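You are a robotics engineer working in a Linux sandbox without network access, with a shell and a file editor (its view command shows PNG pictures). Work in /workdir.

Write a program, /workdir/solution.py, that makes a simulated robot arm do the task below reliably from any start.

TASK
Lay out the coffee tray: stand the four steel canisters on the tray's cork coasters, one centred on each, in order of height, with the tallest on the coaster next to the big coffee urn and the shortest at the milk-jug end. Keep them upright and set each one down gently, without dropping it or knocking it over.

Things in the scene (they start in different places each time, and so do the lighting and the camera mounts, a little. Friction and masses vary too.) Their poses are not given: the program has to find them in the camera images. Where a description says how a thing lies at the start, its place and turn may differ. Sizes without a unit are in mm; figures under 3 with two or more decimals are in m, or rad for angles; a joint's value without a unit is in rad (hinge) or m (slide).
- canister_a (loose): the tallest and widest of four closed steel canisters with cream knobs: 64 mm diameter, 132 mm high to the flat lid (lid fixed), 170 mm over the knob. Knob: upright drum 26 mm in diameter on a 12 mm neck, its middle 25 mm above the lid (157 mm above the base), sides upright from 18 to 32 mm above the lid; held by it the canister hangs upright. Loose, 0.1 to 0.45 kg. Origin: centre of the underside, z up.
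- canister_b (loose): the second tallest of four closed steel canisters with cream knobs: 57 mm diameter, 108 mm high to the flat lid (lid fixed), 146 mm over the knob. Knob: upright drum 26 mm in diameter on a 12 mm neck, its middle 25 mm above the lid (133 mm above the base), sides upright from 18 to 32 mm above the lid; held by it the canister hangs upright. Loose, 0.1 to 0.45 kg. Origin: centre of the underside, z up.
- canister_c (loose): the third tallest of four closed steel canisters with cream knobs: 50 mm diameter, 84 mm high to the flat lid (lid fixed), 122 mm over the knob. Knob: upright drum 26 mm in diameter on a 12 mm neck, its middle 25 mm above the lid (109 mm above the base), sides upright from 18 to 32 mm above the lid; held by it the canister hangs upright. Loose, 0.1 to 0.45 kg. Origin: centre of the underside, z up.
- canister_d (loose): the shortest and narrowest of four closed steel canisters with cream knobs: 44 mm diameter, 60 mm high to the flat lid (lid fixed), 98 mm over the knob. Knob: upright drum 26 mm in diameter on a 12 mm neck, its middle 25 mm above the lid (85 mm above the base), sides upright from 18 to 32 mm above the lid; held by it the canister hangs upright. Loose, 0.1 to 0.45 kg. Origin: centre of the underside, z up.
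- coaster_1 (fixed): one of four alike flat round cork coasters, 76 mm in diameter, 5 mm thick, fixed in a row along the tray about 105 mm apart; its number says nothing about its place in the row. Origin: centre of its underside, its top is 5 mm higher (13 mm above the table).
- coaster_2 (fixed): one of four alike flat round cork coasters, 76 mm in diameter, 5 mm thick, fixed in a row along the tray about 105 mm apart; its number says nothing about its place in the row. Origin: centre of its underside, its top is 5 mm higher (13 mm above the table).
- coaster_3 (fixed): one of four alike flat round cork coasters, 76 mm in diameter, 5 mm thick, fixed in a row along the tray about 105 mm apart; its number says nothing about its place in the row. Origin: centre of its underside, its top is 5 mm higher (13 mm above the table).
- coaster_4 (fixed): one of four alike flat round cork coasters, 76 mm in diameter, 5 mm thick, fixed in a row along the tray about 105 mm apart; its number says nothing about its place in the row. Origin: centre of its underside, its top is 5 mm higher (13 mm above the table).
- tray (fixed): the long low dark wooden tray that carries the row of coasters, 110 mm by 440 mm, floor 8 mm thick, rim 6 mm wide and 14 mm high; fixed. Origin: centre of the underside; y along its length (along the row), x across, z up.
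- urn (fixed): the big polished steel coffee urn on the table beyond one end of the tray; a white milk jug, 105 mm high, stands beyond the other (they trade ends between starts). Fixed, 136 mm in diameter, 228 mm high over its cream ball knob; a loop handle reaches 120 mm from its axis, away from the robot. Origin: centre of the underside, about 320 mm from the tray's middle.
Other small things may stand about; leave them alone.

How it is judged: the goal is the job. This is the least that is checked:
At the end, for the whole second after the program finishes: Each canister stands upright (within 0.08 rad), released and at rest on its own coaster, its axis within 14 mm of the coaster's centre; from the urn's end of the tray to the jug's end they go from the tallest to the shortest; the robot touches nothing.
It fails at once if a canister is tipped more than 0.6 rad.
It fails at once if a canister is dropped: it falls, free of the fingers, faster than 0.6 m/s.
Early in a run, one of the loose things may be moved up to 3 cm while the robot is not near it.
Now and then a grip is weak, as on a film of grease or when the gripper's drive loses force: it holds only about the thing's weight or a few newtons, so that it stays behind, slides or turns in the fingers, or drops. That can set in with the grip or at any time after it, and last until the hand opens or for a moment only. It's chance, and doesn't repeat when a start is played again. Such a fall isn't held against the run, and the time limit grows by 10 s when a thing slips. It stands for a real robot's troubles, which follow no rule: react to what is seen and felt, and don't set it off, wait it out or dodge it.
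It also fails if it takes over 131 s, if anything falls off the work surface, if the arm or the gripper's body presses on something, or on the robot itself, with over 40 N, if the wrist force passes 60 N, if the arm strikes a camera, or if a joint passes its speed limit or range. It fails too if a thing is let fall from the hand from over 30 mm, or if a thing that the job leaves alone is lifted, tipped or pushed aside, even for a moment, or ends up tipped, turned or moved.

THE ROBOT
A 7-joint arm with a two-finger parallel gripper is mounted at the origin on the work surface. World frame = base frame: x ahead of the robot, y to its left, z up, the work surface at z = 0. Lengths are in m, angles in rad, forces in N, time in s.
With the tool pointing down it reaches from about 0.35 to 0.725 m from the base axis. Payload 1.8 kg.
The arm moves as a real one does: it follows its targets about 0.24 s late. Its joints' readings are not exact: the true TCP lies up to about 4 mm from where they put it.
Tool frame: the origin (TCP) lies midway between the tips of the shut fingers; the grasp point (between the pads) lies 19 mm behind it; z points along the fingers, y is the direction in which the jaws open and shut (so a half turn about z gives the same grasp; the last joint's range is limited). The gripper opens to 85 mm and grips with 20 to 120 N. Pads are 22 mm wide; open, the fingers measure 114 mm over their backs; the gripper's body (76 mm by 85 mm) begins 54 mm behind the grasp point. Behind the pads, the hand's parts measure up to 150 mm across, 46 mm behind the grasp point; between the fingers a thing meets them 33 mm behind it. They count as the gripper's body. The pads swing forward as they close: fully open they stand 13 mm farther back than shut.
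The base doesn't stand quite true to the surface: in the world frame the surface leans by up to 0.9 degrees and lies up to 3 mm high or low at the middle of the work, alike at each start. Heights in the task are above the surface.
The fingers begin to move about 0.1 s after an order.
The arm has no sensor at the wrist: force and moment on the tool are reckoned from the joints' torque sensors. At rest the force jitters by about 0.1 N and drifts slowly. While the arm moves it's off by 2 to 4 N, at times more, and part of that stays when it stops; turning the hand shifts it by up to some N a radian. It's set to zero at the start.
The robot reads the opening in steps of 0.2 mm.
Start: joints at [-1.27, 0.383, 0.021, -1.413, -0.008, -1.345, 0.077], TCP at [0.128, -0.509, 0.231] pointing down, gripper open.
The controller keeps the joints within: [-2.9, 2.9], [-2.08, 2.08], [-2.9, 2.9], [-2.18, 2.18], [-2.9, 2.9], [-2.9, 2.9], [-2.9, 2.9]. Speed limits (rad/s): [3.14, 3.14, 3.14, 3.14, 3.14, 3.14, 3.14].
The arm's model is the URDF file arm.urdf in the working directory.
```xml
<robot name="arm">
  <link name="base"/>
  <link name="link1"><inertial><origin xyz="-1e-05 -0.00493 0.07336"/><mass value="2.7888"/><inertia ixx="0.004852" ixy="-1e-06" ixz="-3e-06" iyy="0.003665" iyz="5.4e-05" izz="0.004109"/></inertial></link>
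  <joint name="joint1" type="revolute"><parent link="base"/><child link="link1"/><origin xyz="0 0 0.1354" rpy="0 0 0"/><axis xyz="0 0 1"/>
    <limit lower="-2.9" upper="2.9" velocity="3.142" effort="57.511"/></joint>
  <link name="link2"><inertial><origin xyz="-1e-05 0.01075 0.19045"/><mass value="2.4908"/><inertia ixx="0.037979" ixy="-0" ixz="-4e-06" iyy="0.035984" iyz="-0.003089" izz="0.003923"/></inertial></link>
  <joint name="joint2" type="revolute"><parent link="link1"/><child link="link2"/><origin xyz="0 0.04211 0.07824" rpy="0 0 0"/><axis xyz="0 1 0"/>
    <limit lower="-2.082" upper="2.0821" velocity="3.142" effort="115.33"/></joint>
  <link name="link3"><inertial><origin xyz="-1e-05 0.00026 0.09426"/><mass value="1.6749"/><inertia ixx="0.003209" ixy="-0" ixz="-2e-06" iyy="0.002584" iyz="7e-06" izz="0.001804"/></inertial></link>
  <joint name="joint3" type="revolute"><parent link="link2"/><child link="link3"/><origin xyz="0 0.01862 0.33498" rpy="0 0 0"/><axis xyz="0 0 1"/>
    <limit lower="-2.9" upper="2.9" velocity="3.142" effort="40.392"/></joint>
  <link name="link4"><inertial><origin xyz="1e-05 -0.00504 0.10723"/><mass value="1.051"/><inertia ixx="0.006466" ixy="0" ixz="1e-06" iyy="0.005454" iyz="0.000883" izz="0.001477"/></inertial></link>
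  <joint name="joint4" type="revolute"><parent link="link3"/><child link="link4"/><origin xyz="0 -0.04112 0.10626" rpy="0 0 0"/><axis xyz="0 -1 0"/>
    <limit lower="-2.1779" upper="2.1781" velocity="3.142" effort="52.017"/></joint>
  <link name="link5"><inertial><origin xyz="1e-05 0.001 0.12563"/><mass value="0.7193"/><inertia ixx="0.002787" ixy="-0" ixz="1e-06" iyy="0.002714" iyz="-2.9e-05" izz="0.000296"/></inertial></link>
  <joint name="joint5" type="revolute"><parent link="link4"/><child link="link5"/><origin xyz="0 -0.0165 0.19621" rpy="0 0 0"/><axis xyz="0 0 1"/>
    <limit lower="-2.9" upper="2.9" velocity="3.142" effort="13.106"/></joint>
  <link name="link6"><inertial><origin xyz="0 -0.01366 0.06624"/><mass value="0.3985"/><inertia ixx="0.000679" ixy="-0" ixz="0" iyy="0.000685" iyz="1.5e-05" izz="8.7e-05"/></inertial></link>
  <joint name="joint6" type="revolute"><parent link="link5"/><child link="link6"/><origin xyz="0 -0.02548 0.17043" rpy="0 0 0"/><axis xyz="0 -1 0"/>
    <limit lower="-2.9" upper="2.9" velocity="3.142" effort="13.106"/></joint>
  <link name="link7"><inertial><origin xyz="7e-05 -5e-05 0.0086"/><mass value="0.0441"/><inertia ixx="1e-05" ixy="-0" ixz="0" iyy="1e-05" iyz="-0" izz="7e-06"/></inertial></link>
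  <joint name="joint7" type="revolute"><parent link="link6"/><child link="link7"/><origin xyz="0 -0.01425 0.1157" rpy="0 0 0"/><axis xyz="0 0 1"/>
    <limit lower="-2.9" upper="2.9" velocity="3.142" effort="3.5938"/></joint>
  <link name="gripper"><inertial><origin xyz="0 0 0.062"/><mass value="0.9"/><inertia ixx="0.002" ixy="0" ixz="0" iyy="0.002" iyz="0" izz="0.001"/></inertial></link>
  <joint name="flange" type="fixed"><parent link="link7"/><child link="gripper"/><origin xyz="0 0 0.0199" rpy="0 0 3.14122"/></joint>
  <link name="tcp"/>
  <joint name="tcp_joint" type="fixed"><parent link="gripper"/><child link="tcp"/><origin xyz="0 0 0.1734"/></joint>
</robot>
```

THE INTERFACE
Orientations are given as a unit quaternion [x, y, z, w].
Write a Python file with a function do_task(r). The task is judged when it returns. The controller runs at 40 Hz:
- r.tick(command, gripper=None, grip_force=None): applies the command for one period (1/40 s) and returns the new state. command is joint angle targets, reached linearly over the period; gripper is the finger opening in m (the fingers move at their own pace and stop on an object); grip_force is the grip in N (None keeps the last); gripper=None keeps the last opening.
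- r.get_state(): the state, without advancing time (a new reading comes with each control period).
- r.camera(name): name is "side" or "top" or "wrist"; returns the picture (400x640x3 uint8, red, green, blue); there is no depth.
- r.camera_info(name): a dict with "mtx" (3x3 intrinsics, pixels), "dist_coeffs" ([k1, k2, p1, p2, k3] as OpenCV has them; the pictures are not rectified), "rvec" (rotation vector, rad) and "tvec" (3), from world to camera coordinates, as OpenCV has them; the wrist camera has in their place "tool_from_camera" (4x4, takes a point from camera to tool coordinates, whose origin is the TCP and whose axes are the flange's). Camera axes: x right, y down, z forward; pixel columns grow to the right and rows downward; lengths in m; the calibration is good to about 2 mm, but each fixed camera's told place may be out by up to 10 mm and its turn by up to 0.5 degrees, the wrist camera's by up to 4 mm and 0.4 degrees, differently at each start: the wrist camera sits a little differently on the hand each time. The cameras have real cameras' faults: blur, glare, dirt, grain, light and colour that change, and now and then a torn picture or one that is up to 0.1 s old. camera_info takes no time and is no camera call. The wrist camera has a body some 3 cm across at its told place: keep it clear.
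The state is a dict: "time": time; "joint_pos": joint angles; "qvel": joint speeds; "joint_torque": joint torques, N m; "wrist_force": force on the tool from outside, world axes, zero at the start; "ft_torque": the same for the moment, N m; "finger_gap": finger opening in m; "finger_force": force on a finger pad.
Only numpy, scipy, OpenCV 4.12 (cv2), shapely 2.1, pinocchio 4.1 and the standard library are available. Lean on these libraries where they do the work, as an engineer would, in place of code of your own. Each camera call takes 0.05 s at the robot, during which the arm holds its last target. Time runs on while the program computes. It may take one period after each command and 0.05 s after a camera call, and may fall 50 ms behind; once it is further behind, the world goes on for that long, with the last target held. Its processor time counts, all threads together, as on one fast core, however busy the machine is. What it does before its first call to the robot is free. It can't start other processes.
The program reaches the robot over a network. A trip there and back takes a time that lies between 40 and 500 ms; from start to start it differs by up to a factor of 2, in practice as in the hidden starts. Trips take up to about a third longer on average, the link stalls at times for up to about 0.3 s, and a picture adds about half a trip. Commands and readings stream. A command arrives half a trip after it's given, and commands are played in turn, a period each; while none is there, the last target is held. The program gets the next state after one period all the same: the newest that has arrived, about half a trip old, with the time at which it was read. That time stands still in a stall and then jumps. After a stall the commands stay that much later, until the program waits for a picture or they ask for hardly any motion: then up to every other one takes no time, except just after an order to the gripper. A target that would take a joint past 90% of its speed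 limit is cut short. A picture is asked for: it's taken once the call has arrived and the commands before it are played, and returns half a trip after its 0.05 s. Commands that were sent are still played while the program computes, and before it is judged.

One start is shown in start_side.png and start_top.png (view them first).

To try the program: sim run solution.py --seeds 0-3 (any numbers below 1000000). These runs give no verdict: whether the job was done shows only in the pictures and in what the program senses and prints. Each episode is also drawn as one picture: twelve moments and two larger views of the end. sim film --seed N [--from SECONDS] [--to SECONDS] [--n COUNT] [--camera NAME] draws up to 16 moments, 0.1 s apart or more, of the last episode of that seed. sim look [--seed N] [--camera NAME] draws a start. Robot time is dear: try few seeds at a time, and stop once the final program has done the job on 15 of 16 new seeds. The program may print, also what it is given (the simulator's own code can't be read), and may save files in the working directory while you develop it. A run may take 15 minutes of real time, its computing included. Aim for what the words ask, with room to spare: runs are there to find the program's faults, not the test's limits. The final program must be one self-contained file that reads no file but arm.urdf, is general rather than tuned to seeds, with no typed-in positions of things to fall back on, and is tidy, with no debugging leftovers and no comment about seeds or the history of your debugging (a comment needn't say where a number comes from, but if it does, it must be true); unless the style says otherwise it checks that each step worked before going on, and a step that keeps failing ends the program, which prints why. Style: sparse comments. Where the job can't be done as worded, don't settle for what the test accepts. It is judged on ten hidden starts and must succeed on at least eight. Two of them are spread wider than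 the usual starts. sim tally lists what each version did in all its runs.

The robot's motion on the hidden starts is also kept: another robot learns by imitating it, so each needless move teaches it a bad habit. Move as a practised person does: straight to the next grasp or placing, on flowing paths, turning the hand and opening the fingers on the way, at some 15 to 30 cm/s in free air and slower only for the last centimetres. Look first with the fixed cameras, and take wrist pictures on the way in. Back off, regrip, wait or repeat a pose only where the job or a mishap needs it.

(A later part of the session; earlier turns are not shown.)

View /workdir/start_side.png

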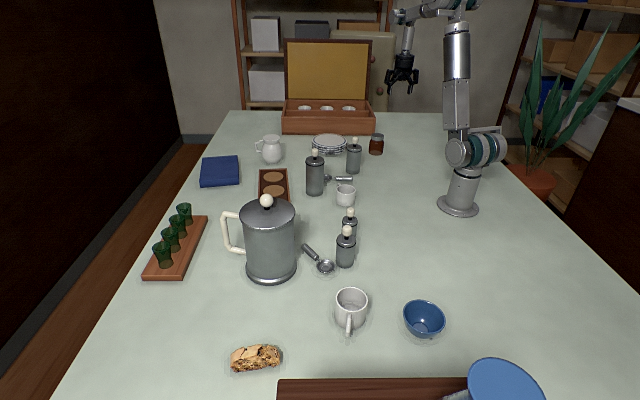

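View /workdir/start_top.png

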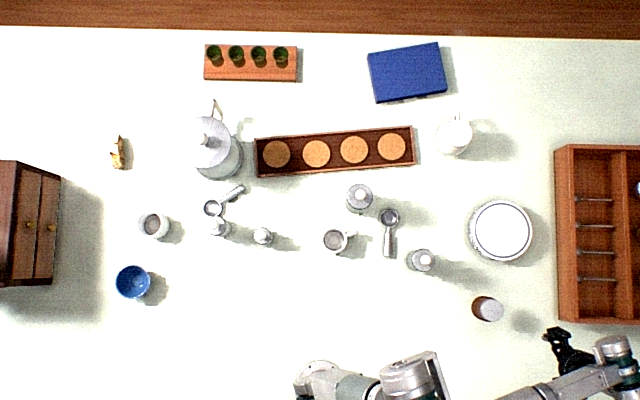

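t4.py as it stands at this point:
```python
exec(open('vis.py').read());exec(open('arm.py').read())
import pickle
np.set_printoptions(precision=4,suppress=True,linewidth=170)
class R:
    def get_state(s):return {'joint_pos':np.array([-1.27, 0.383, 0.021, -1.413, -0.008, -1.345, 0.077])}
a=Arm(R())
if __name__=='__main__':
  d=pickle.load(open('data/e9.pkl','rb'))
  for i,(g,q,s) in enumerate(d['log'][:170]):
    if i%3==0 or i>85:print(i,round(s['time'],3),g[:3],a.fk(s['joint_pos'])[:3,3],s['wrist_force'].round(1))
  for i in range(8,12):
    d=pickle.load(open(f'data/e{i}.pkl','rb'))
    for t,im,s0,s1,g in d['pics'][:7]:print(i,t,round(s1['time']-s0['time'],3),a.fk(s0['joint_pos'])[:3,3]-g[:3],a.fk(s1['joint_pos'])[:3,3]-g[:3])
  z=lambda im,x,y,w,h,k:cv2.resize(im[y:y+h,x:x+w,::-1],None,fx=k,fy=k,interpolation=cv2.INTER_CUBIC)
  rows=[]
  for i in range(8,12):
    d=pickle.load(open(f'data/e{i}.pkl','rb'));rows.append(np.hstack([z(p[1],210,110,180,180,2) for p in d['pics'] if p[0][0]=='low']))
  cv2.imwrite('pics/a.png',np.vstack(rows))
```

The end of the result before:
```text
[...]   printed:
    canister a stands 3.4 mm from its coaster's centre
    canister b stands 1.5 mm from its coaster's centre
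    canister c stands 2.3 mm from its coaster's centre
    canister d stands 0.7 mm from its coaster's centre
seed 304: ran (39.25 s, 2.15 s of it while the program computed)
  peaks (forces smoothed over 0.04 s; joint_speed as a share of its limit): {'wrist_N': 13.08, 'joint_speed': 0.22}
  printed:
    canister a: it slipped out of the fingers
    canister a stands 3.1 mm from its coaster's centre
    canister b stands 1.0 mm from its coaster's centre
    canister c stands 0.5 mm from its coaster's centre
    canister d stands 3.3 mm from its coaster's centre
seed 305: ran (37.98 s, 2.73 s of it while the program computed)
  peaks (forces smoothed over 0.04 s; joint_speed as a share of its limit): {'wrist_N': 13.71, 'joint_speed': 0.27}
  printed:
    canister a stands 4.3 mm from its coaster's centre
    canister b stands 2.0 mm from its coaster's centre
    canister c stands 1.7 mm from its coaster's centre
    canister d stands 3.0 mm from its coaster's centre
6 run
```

```bash
cd /workdir; sim run solution.py --seeds 306-310 | grep -v drawn;  sim run solution.py --seeds 311-315 | grep -v drawn
python - <<'E'
import cv2,glob,os,numpy as np
for g in range(2):
    ims=[]
    for i in range(300+8*g,308+8*g):
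        im=cv2.imread(max(glob.glob(f'pics/film_*_{i}.png'),key=os.path.getmtime))[675:]
        im=cv2.resize(im,None,fx=.8,fy=.8,interpolation=cv2.INTER_AREA);cv2.putText(im,str(i),(400,30),0,.9,(0,0,255),2);ims.append(im)
    cv2.imwrite(f'pics/end{g}.png',np.vstack([np.hstack(ims[k:k+2]) for k in range(0,8,2)]))
E
```

View /workdir/pics/end0.png

View /workdir/pics/end1.png

```text
seed 306: ran (47.18 s, 3.42 s of it while the program computed)
  peaks (forces smoothed over 0.04 s; joint_speed as a share of its limit): {'wrist_N': 16.1, 'joint_speed': 0.23}
  printed:
    canister a: it slipped out of the fingers
    canister a stands 1.1 mm from its coaster's centre
    canister b stands 1.4 mm from its coaster's centre
    canister c stands 1.3 mm from its coaster's centre
    canister d stands 0.7 mm from its coaster's centre
seed 307: ran (37.23 s, 2.39 s of it while the program computed)
  peaks (forces smoothed over 0.04 s; joint_speed as a share of its limit): {'wrist_N': 10.22, 'joint_speed': 0.27}
  printed:
    canister a stands 4.4 mm from its coaster's centre
    canister b stands 3.3 mm from its coaster's centre
    canister c stands 4.1 mm from its coaster's centre
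    canister d stands 2.0 mm from its coaster's centre
seed 308: ran (47.95 s, 3.12 s of it while the program computed)
  peaks (forces smoothed over 0.04 s; joint_speed as a share of its limit): {'wrist_N': 10.58, 'joint_speed': 0.27}
  printed:
    canister a stands 2.8 mm from its coaster's centre
    canister b stands 1.2 mm from its coaster's centre
    canister c stands 3.9 mm from its coaster's centre
    canister d stands 2.1 mm from its coaster's centre
seed 309: ran (42.63 s, 2.37 s of it while the program computed)
  peaks (forces smoothed over 0.04 s; joint_speed as a share of its limit): {'wrist_N': 15.08, 'joint_speed': 0.47}
  printed:
    canister a: it slipped out of the fingers
    canister a stands 3.9 mm from its coaster's centre
    canister b stands 1.9 mm from its coaster's centre
    canister c stands 1.5 mm from its coaster's centre
    canister d stands 2.5 mm from its coaster's centre
seed 310: ran (35.18 s, 1.88 s of it while the program computed)
  peaks (forces smoothed over 0.04 s; joint_speed as a share of its limit): {'wrist_N': 11.49, 'joint_speed': 0.24}
  printed:
    canister a stands 0.6 mm from its coaster's centre
    canister b stands 2.1 mm from its coaster's centre
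    canister c stands 1.6 mm from its coaster's centre
    canister d stands 0.8 mm from its coaster's centre
5 run
seed 311: ran (38.03 s, 3.17 s of it while the program computed)
  peaks (forces smoothed over 0.04 s; joint_speed as a share of its limit): {'wrist_N': 13.08, 'joint_speed': 0.27}
  printed:
    canister a stands 0.6 mm from its coaster's centre
    canister b stands 0.9 mm from its coaster's centre
    canister c stands 0.9 mm from its coaster's centre
    canister d stands 1.2 mm from its coaster's centre
seed 312: ran (40.91 s, 2.33 s of it while the program computed)
  peaks (forces smoothed over 0.04 s; joint_speed as a share of its limit): {'wrist_N': 15.74, 'joint_speed': 0.54}
  printed:
    canister a stands 0.4 mm from its coaster's centre
    canister b stands 3.7 mm from its coaster's centre
    canister c stands 2.7 mm from its coaster's centre
    canister d stands 1.2 mm from its coaster's centre
seed 313: ran (41.72 s, 2.7 s of it while the program computed)
  peaks (forces smoothed over 0.04 s; joint_speed as a share of its limit): {'wrist_N': 11.3, 'joint_speed': 0.45}
  printed:
    canister a stands 2.1 mm from its coaster's centre
    canister b stands 1.2 mm from its coaster's centre
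    canister c: it slipped out of the fingers
    canister c stands 0.2 mm from its coaster's centre
    canister d stands 1.7 mm from its coaster's centre
seed 314: ran (41.66 s, 2.88 s of it while the program computed)
  peaks (forces smoothed over 0.04 s; joint_speed as a share of its limit): {'wrist_N': 12.35, 'joint_speed': 0.27}
  printed:
    canister a stands 3.2 mm from its coaster's centre
    canister b stands 3.2 mm from its coaster's centre
    canister c: it is not where it was expected
    canister c stands 2.4 mm from its coaster's centre
    canister d stands 0.7 mm from its coaster's centre
seed 315: ran (39.04 s, 2.21 s of it while the program computed)
  peaks (forces smoothed over 0.04 s; joint_speed as a share of its limit): {'wrist_N': 13.41, 'joint_speed': 0.25}
  printed:
    canister a stands 3.6 mm from its coaster's centre
    canister b stands 0.6 mm from its coaster's centre
    canister c stands 1.2 mm from its coaster's centre
    canister d stands 1.1 mm from its coaster's centre
5 run
```

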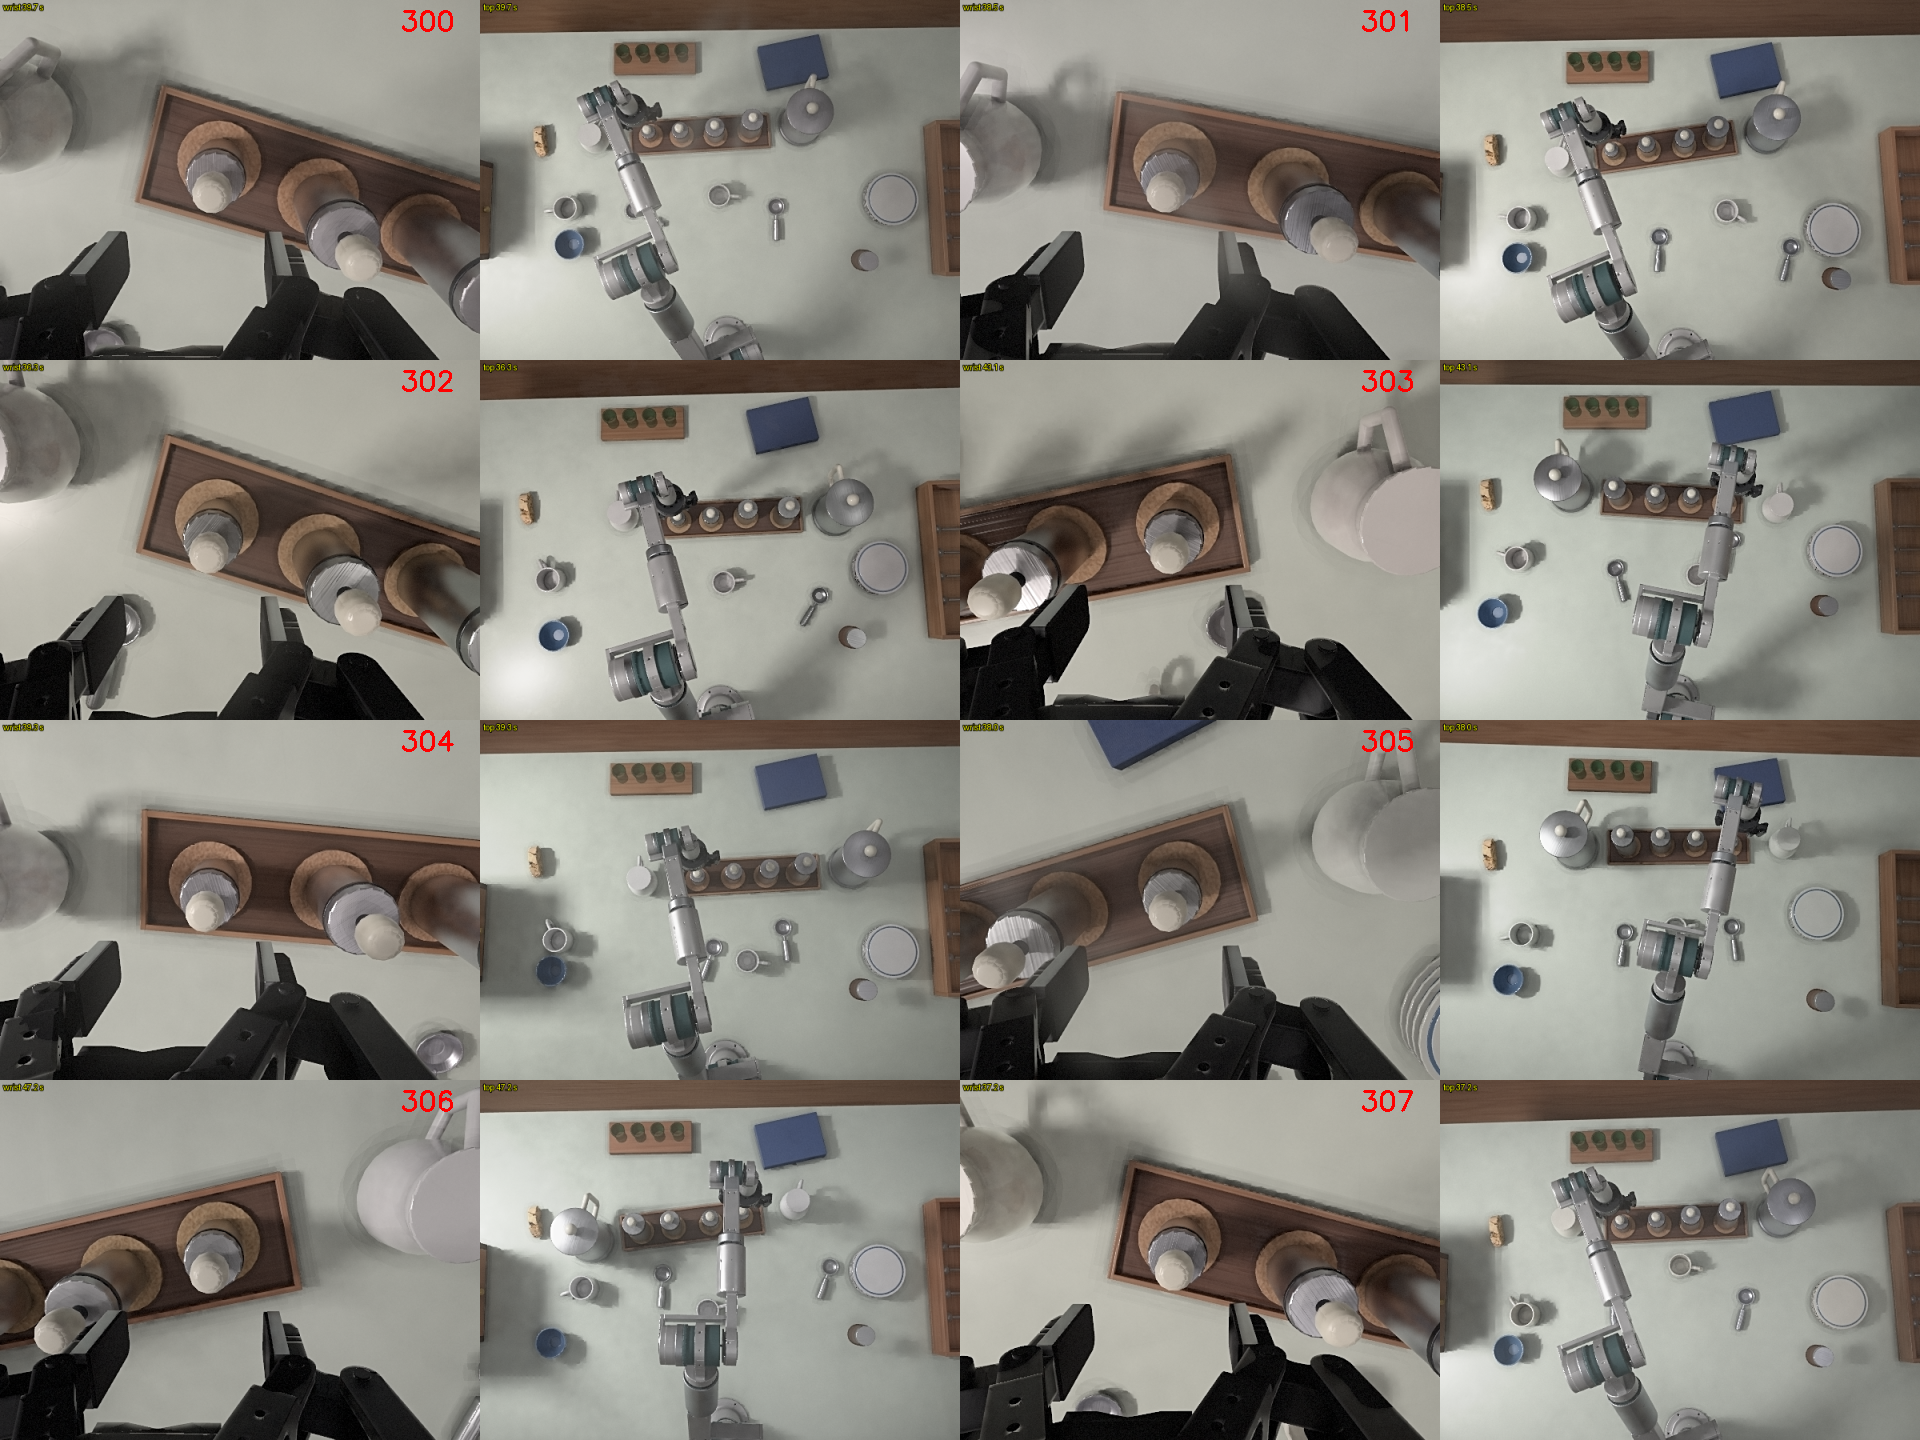

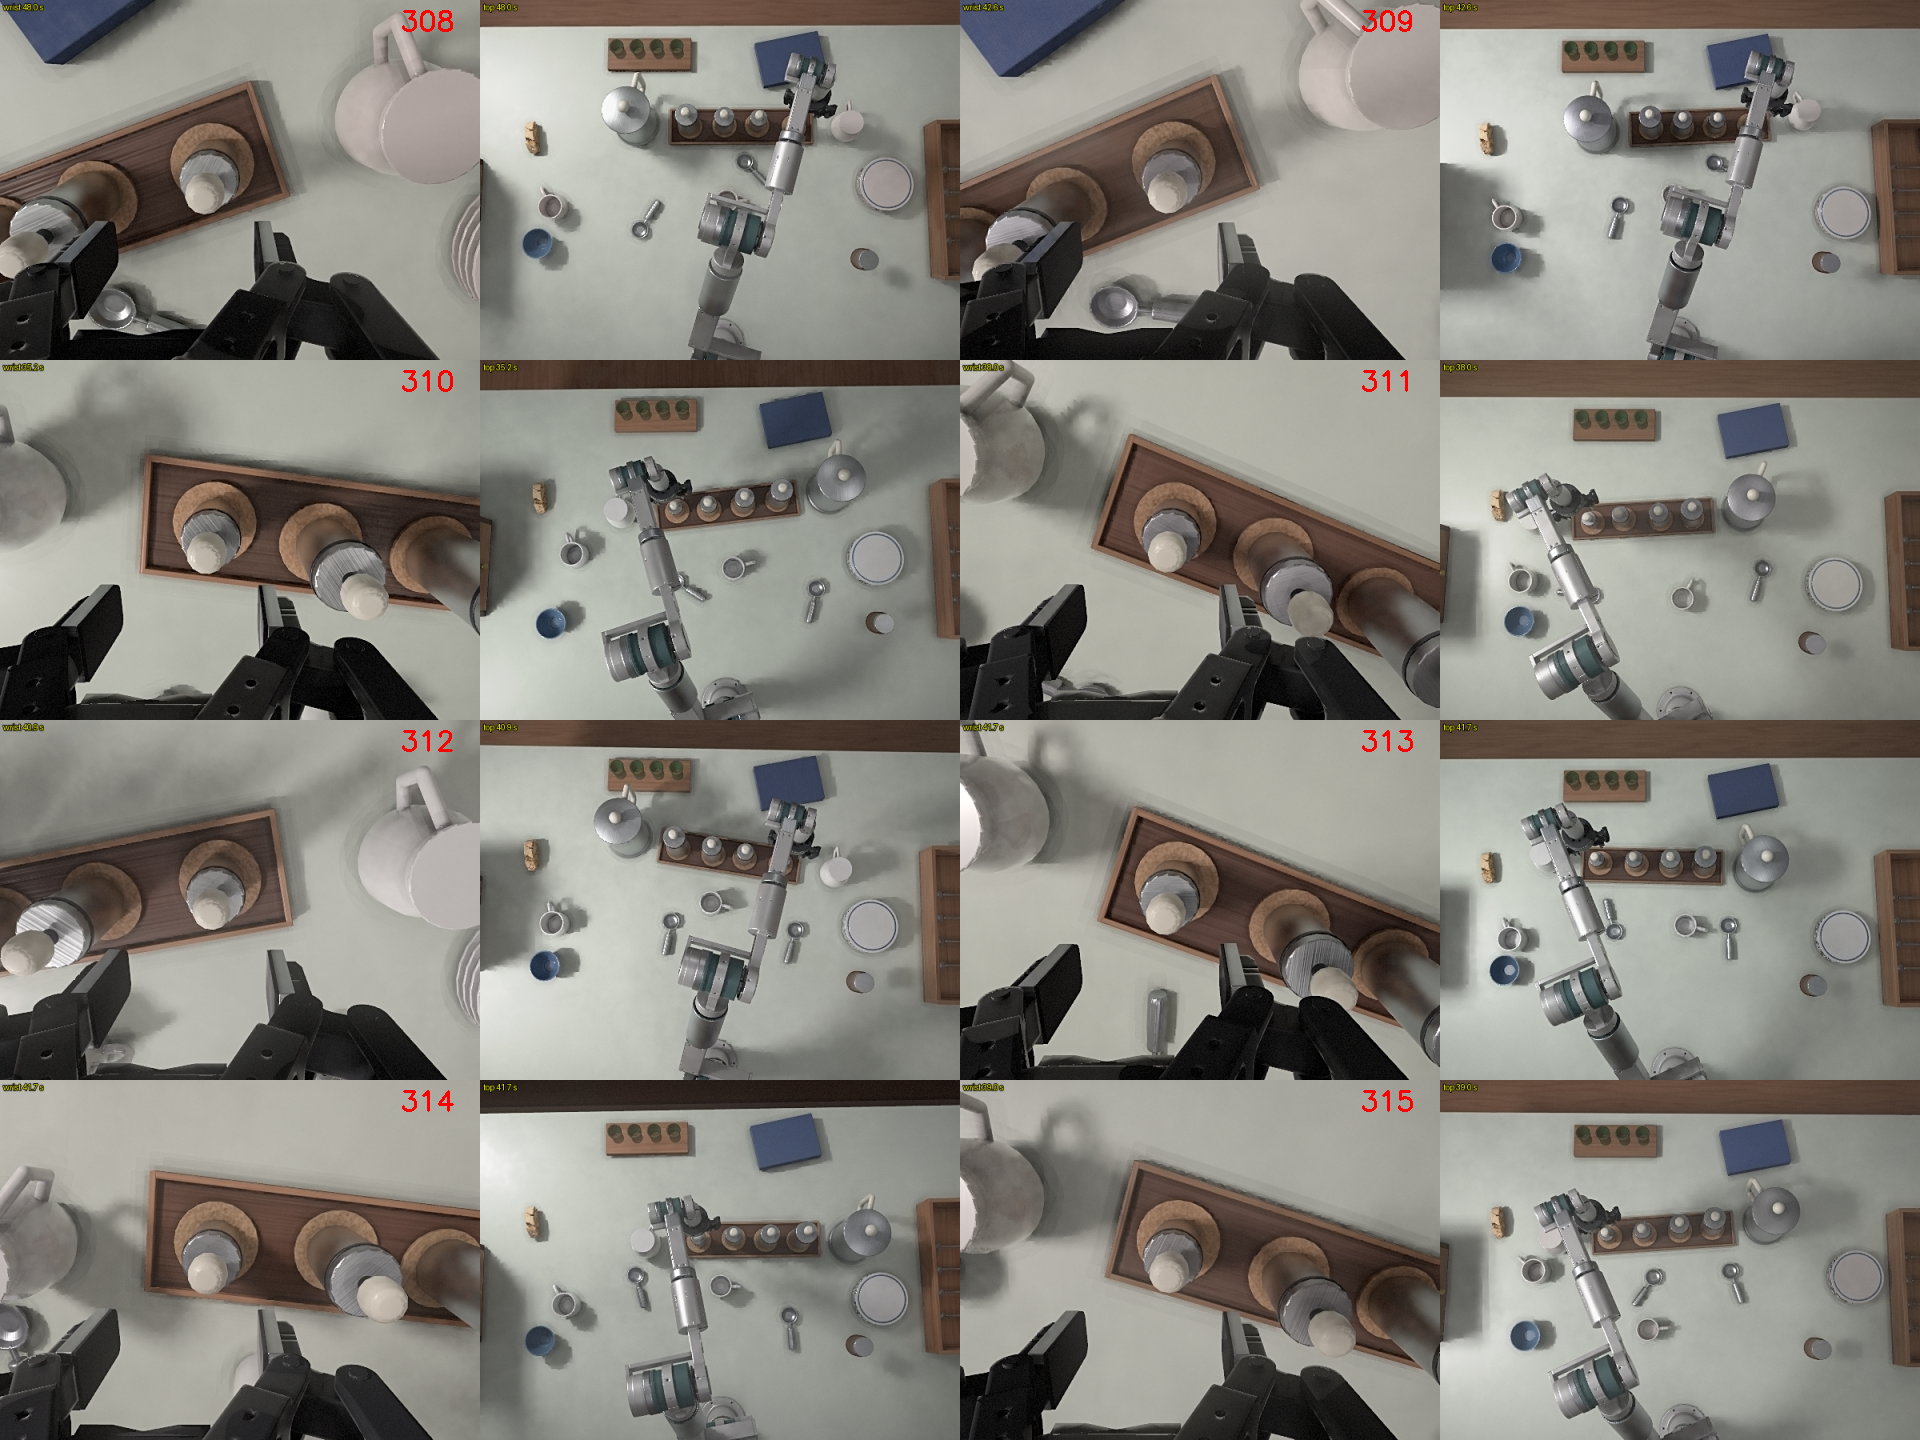

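```bash
cd /workdir; for i in $(seq 300 315); do sim film --seed $i --from 0 --to 35 --n 2 --camera top; done > fl.log; python - <<'E'
import cv2,re,numpy as np,glob,os
ims=[cv2.imread(f) for f in re.findall(r'/workdir\S+png',open('fl.log').read())];print(ims[0].shape)
o=[]
for im in ims:
    h,w=im.shape[:2];w=h*4//3;a,b=im[:,:w],im[:,w:2*w];o.append(cv2.resize(cv2.convertScaleAbs(cv2.absdiff(a,b),alpha=3),(480,360)))
cv2.imwrite('pics/a.png',np.vstack([np.hstack(o[k:k+4]) for k in range(0,16,4)]))
E
sim film --seed 314 --from 20 --to 29 --n 16 --camera wrist;sim film --seed 306 --from 1 --to 19 --n 16 --camera side; sim film --seed 308 --from 1 --to 19 --n 16 --camera side
python - <<'E'
import cv2,glob,os,numpy as np
L=[cv2.imread(max(glob.glob(f'pics/part_*_{i}.png'),key=os.path.getmtime)) for i in(314,306,308)];L.append(L[0]*0)
cv2.imwrite('pics/b.png',cv2.resize(np.vstack([np.hstack(L[:2]),np.hstack(L[2:])]),None,fx=.82,fy=.82,interpolation=cv2.INTER_AREA))
E
sim tally solution.py | tail -8; python -m pyflakes solution.py 2>&1 | head -3; grep -n '#' solution.py
```

View /workdir/pics/a.png

View /workdir/pics/b.png

```text
(450, 1200, 3)
picture: /workdir/pics/part_19_314.png
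picture: /workdir/pics/part_20_306.png
picture: /workdir/pics/part_21_308.png
version 4, x.py: 2 runs, on seeds 2-3; peak wrist force 9 N, highest fall 0 mm, largest shift of a thing to be left alone 0 mm
version 5, x.py: 4 runs, on seeds 4-7; peak wrist force 15 N, highest fall 0 mm, largest shift of a thing to be left alone 4 mm
version 6, x.py: 4 runs, on seeds 8-11; peak wrist force 16 N, highest fall 0 mm, largest shift of a thing to be left alone 5 mm
version 7, x.py: 6 runs, on seeds 100-105; peak wrist force 15 N, highest fall 0 mm, largest shift of a thing to be left alone 0 mm
version 8, x.py: 3 runs, on seeds 3,15,21; peak wrist force 20 N, highest fall 0 mm, largest shift of a thing to be left alone 5 mm
version 9, solution.py: 10 runs, on seeds 200-209; peak wrist force 15 N, highest fall 0 mm, largest shift of a thing to be left alone 1 mm
version 10, x.py: 1 runs, on seeds 207; peak wrist force 12 N, highest fall 0 mm, largest shift of a thing to be left alone 0 mm
version 11, solution.py as it stands: 16 runs, on seeds 300-315; peak wrist force 18 N, highest fall 0 mm, largest shift of a thing to be left alone 6 mm
19:CLUTTER_H = 0.075  # cups and the like, which are not looked for
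30:LAG = np.r_[0, 0, 0, 0.6, 0.85 ** np.arange(25)]  # weight of each recent command in the arm's present pose
50:# Outlines: points and steps along an edge, for a batch of places. The steps' sense tells the brighter side.
257:# The first look: score maps over the table, from the fixed cameras.
386:        # Tallest first, so that whatever still stands about is lower than the hand.
436:# Poses are x, y, z of the TCP and the heading of the camera's side of the downward hand.
438:# Upright cylinders that cover the hand: tool x, tool y, radius, height of the underside over the TCP.
606:        # The picture dates from between two readings; the arm's lag tells where between.
650:            # Well above the expected height it takes more force to count as contact.
770:        # Coming in a little short keeps the coaster's far edge in view past the canister.
```

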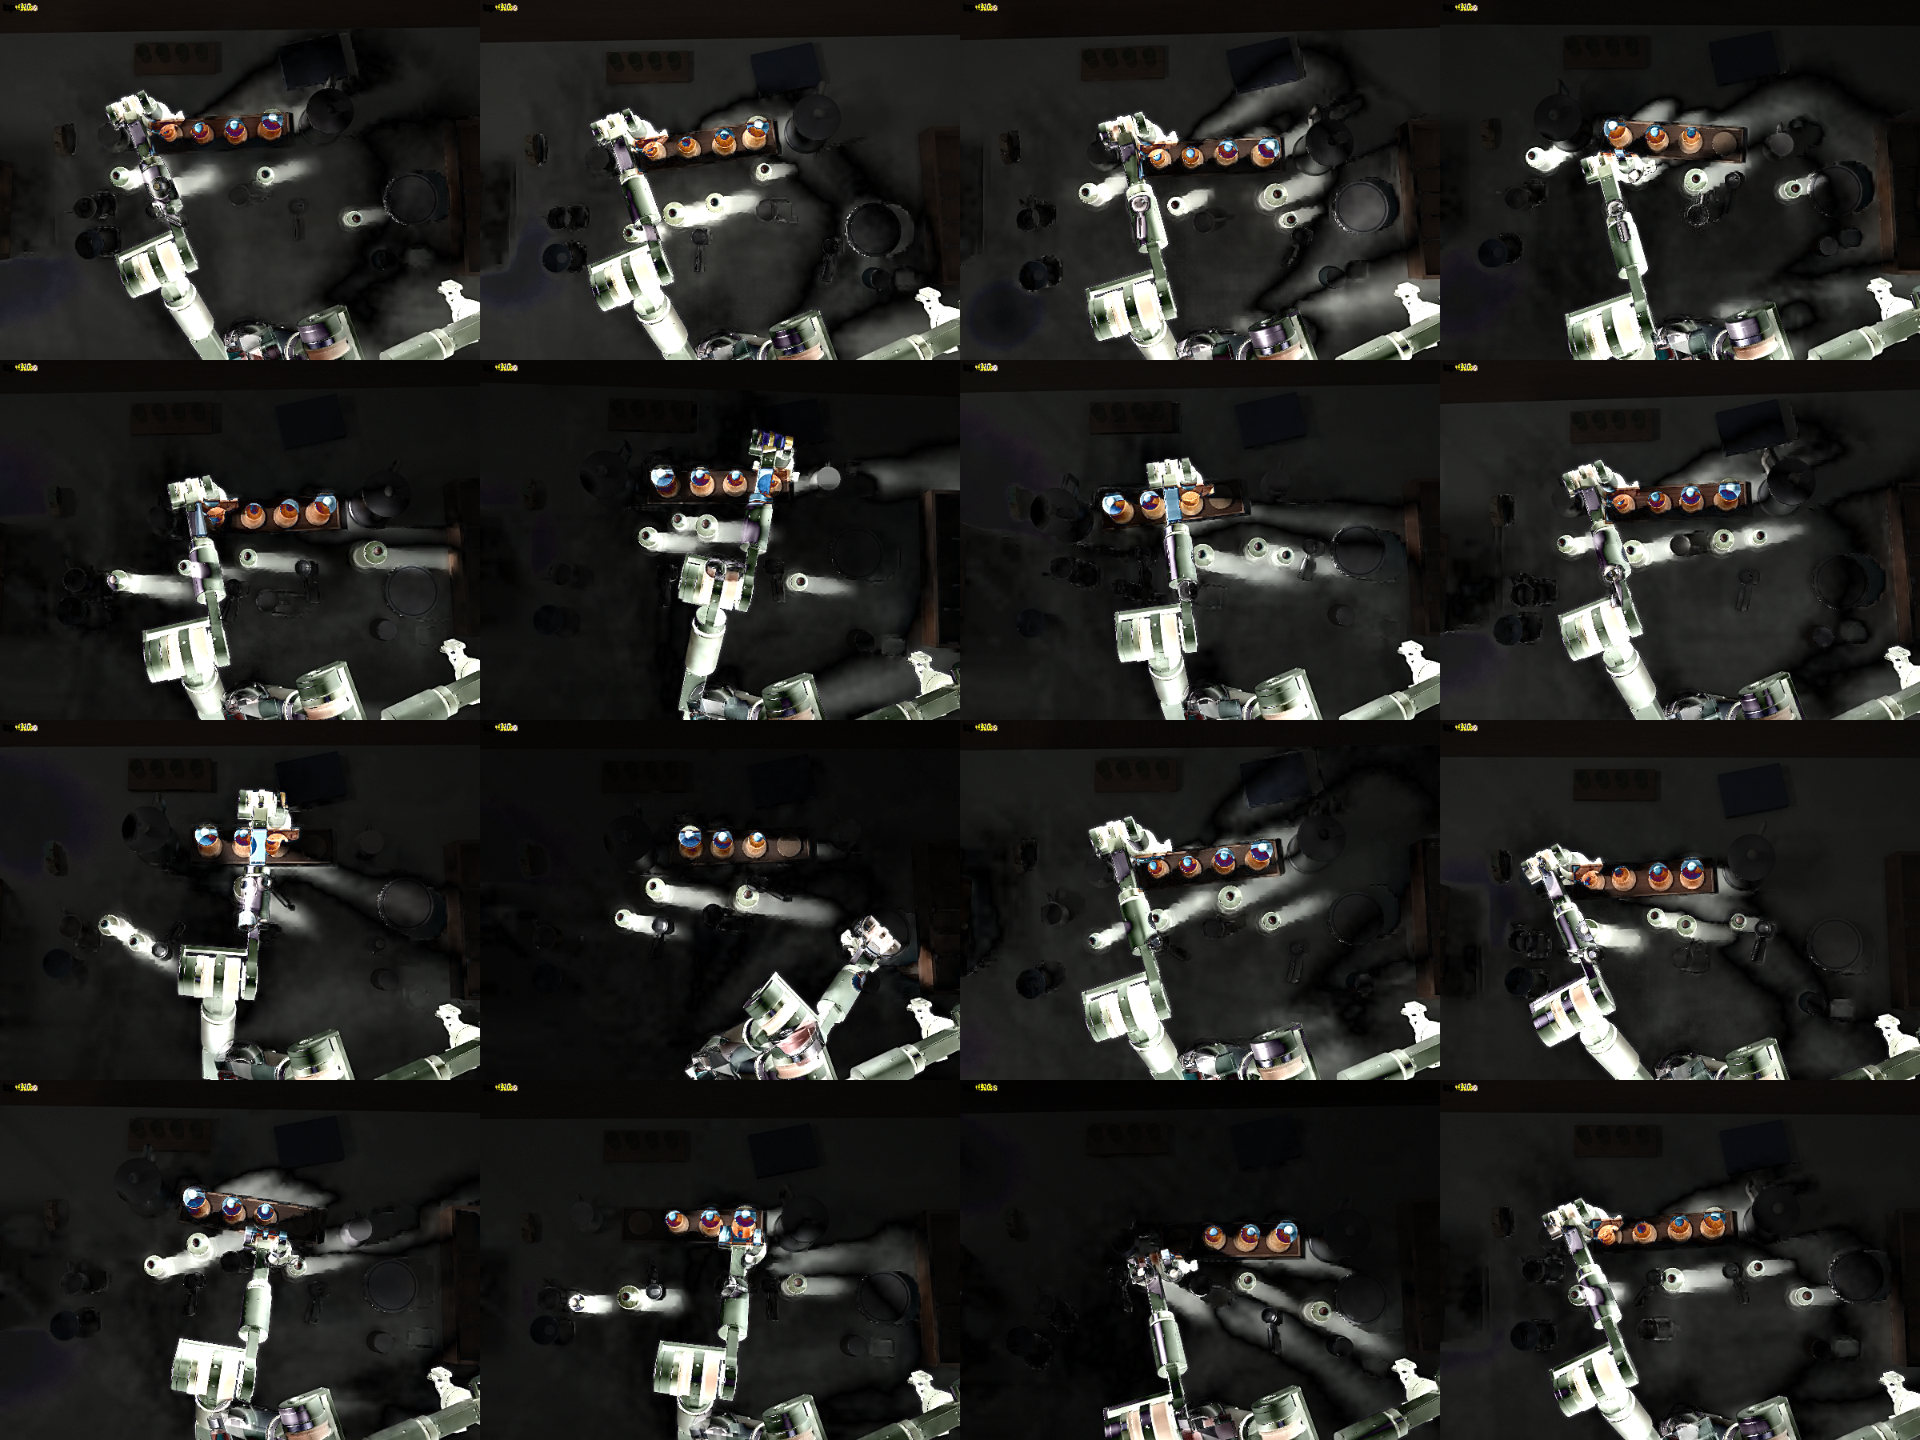

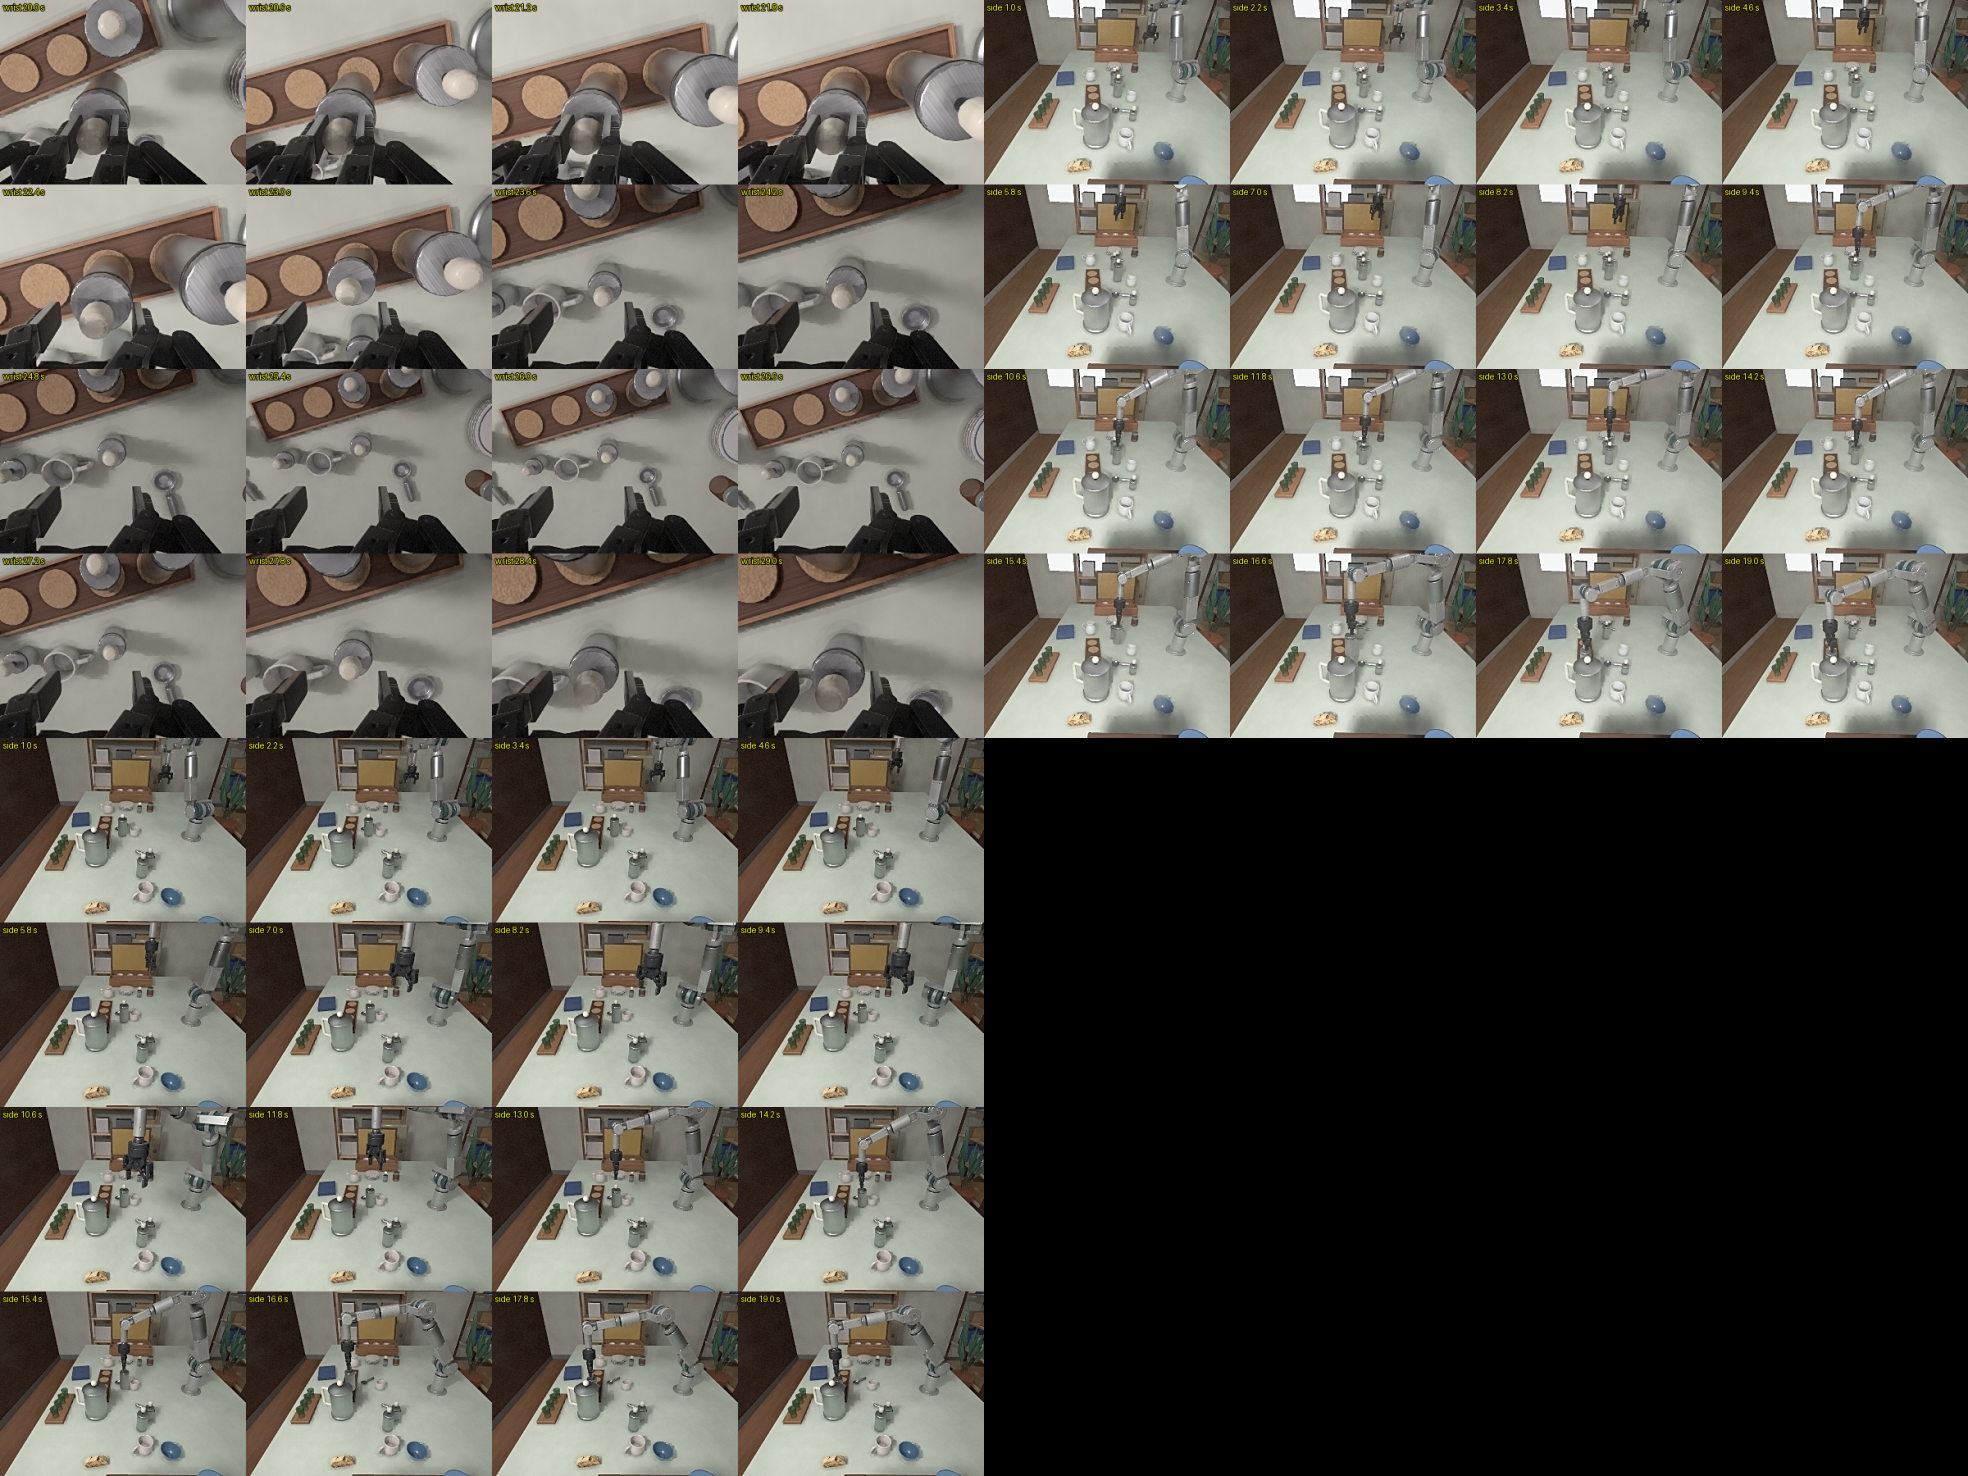

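```bash
cd /workdir; sim tally | cut -c1-220; python - <<'E'
import cv2,re,numpy as np
fs=re.findall(r'/workdir\S+png',open('fl.log').read())
for i,f in enumerate(fs):
    im=cv2.imread(f);a,b=[cv2.cvtColor(x,cv2.COLOR_BGR2GRAY) for x in(im[:,:600],im[:,600:])]
    p=cv2.goodFeaturesToTrack(a,500,.02,5);q,st,er=cv2.calcOpticalFlowPyrLK(a,b,p,None,winSize=(13,13),maxLevel=1)
    d=np.linalg.norm(q-p,axis=2)[:,0];m=(st[:,0]>0)&(d>.7)&(d<5)&(er[:,0]<9)&(p[:,0,1]<380)&(p[:,0,1]>30)
    print(300+i,[(int(x),int(y),round(float(k),1)) for (x,y),k in zip(p[m,0],d[m])])
E
```

```text
version 1, grab.py: 2 runs, on seeds 0-1; peak wrist force 0 N, highest fall 0 mm, largest shift of a thing to be left alone 0 mm
version 2, grab.py: 24 runs, on seeds 0-23; peak wrist force 0 N, highest fall 0 mm, largest shift of a thing to be left alone 0 mm
version 3, x.py: 4 runs, on seeds 8-11; peak wrist force 2 N, highest fall 0 mm, largest shift of a thing to be left alone 0 mm
version 4, x.py: 2 runs, on seeds 2-3; peak wrist force 9 N, highest fall 0 mm, largest shift of a thing to be left alone 0 mm
version 5, x.py: 4 runs, on seeds 4-7; peak wrist force 15 N, highest fall 0 mm, largest shift of a thing to be left alone 4 mm
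version 6, x.py: 4 runs, on seeds 8-11; peak wrist force 16 N, highest fall 0 mm, largest shift of a thing to be left alone 5 mm
version 7, x.py: 6 runs, on seeds 100-105; peak wrist force 15 N, highest fall 0 mm, largest shift of a thing to be left alone 0 mm
version 8, x.py: 3 runs, on seeds 3,15,21; peak wrist force 20 N, highest fall 0 mm, largest shift of a thing to be left alone 5 mm
version 9, solution.py: 10 runs, on seeds 200-209; peak wrist force 15 N, highest fall 0 mm, largest shift of a thing to be left alone 1 mm
version 10, x.py: 1 runs, on seeds 207; peak wrist force 12 N, highest fall 0 mm, largest shift of a thing to be left alone 0 mm
version 11, solution.py as it stands: 16 runs, on seeds 300-315; peak wrist force 18 N, highest fall 0 mm, largest shift of a thing to be left alone 6 mm
300 [(587, 339, 0.9), (143, 182, 3.0), (144, 246, 1.2), (379, 273, 0.9), (427, 112, 1.5)]
301 [(153, 212, 1.1), (548, 167, 1.4), (429, 136, 0.9), (159, 221, 1.2)]
302 [(342, 269, 0.8), (12, 322, 0.8), (332, 263, 0.7), (463, 148, 0.9)]
303 [(329, 269, 0.7), (434, 198, 1.2), (176, 108, 0.8), (143, 168, 1.2), (344, 248, 1.5)]
304 [(398, 302, 1.0), (446, 162, 0.8)]
305 []
306 [(115, 180, 0.8), (105, 216, 0.7), (104, 164, 1.7), (554, 156, 1.0), (243, 251, 2.2), (191, 210, 0.9), (438, 45, 0.9), (384, 142, 1.3)]
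307 [(91, 175, 0.9), (274, 61, 0.7), (454, 175, 2.0), (446, 98, 0.8), (449, 142, 0.7)]
308 [(223, 121, 0.8), (218, 130, 0.9), (175, 125, 0.7), (80, 333, 0.8), (171, 111, 0.9), (162, 158, 1.0), (165, 113, 0.8), (120, 288, 0.7), (125, 280, 0.9), (177, 108, 0.8), (450, 154, 3.4)]
309 [(230, 277, 0.9), (266, 181, 0.9)]
310 [(155, 223, 0.8), (135, 249, 0.7), (180, 198, 1.2)]
311 [(445, 107, 0.9), (413, 151, 0.9), (111, 213, 0.8), (418, 255, 1.3)]
312 [(185, 152, 0.7), (570, 163, 0.9), (145, 134, 1.4), (457, 171, 0.7), (176, 154, 4.1)]
313 [(133, 181, 0.9), (173, 187, 0.8)]
314 [(324, 258, 1.2), (246, 206, 0.8), (208, 263, 0.9)]
315 [(132, 210, 0.9)]
```

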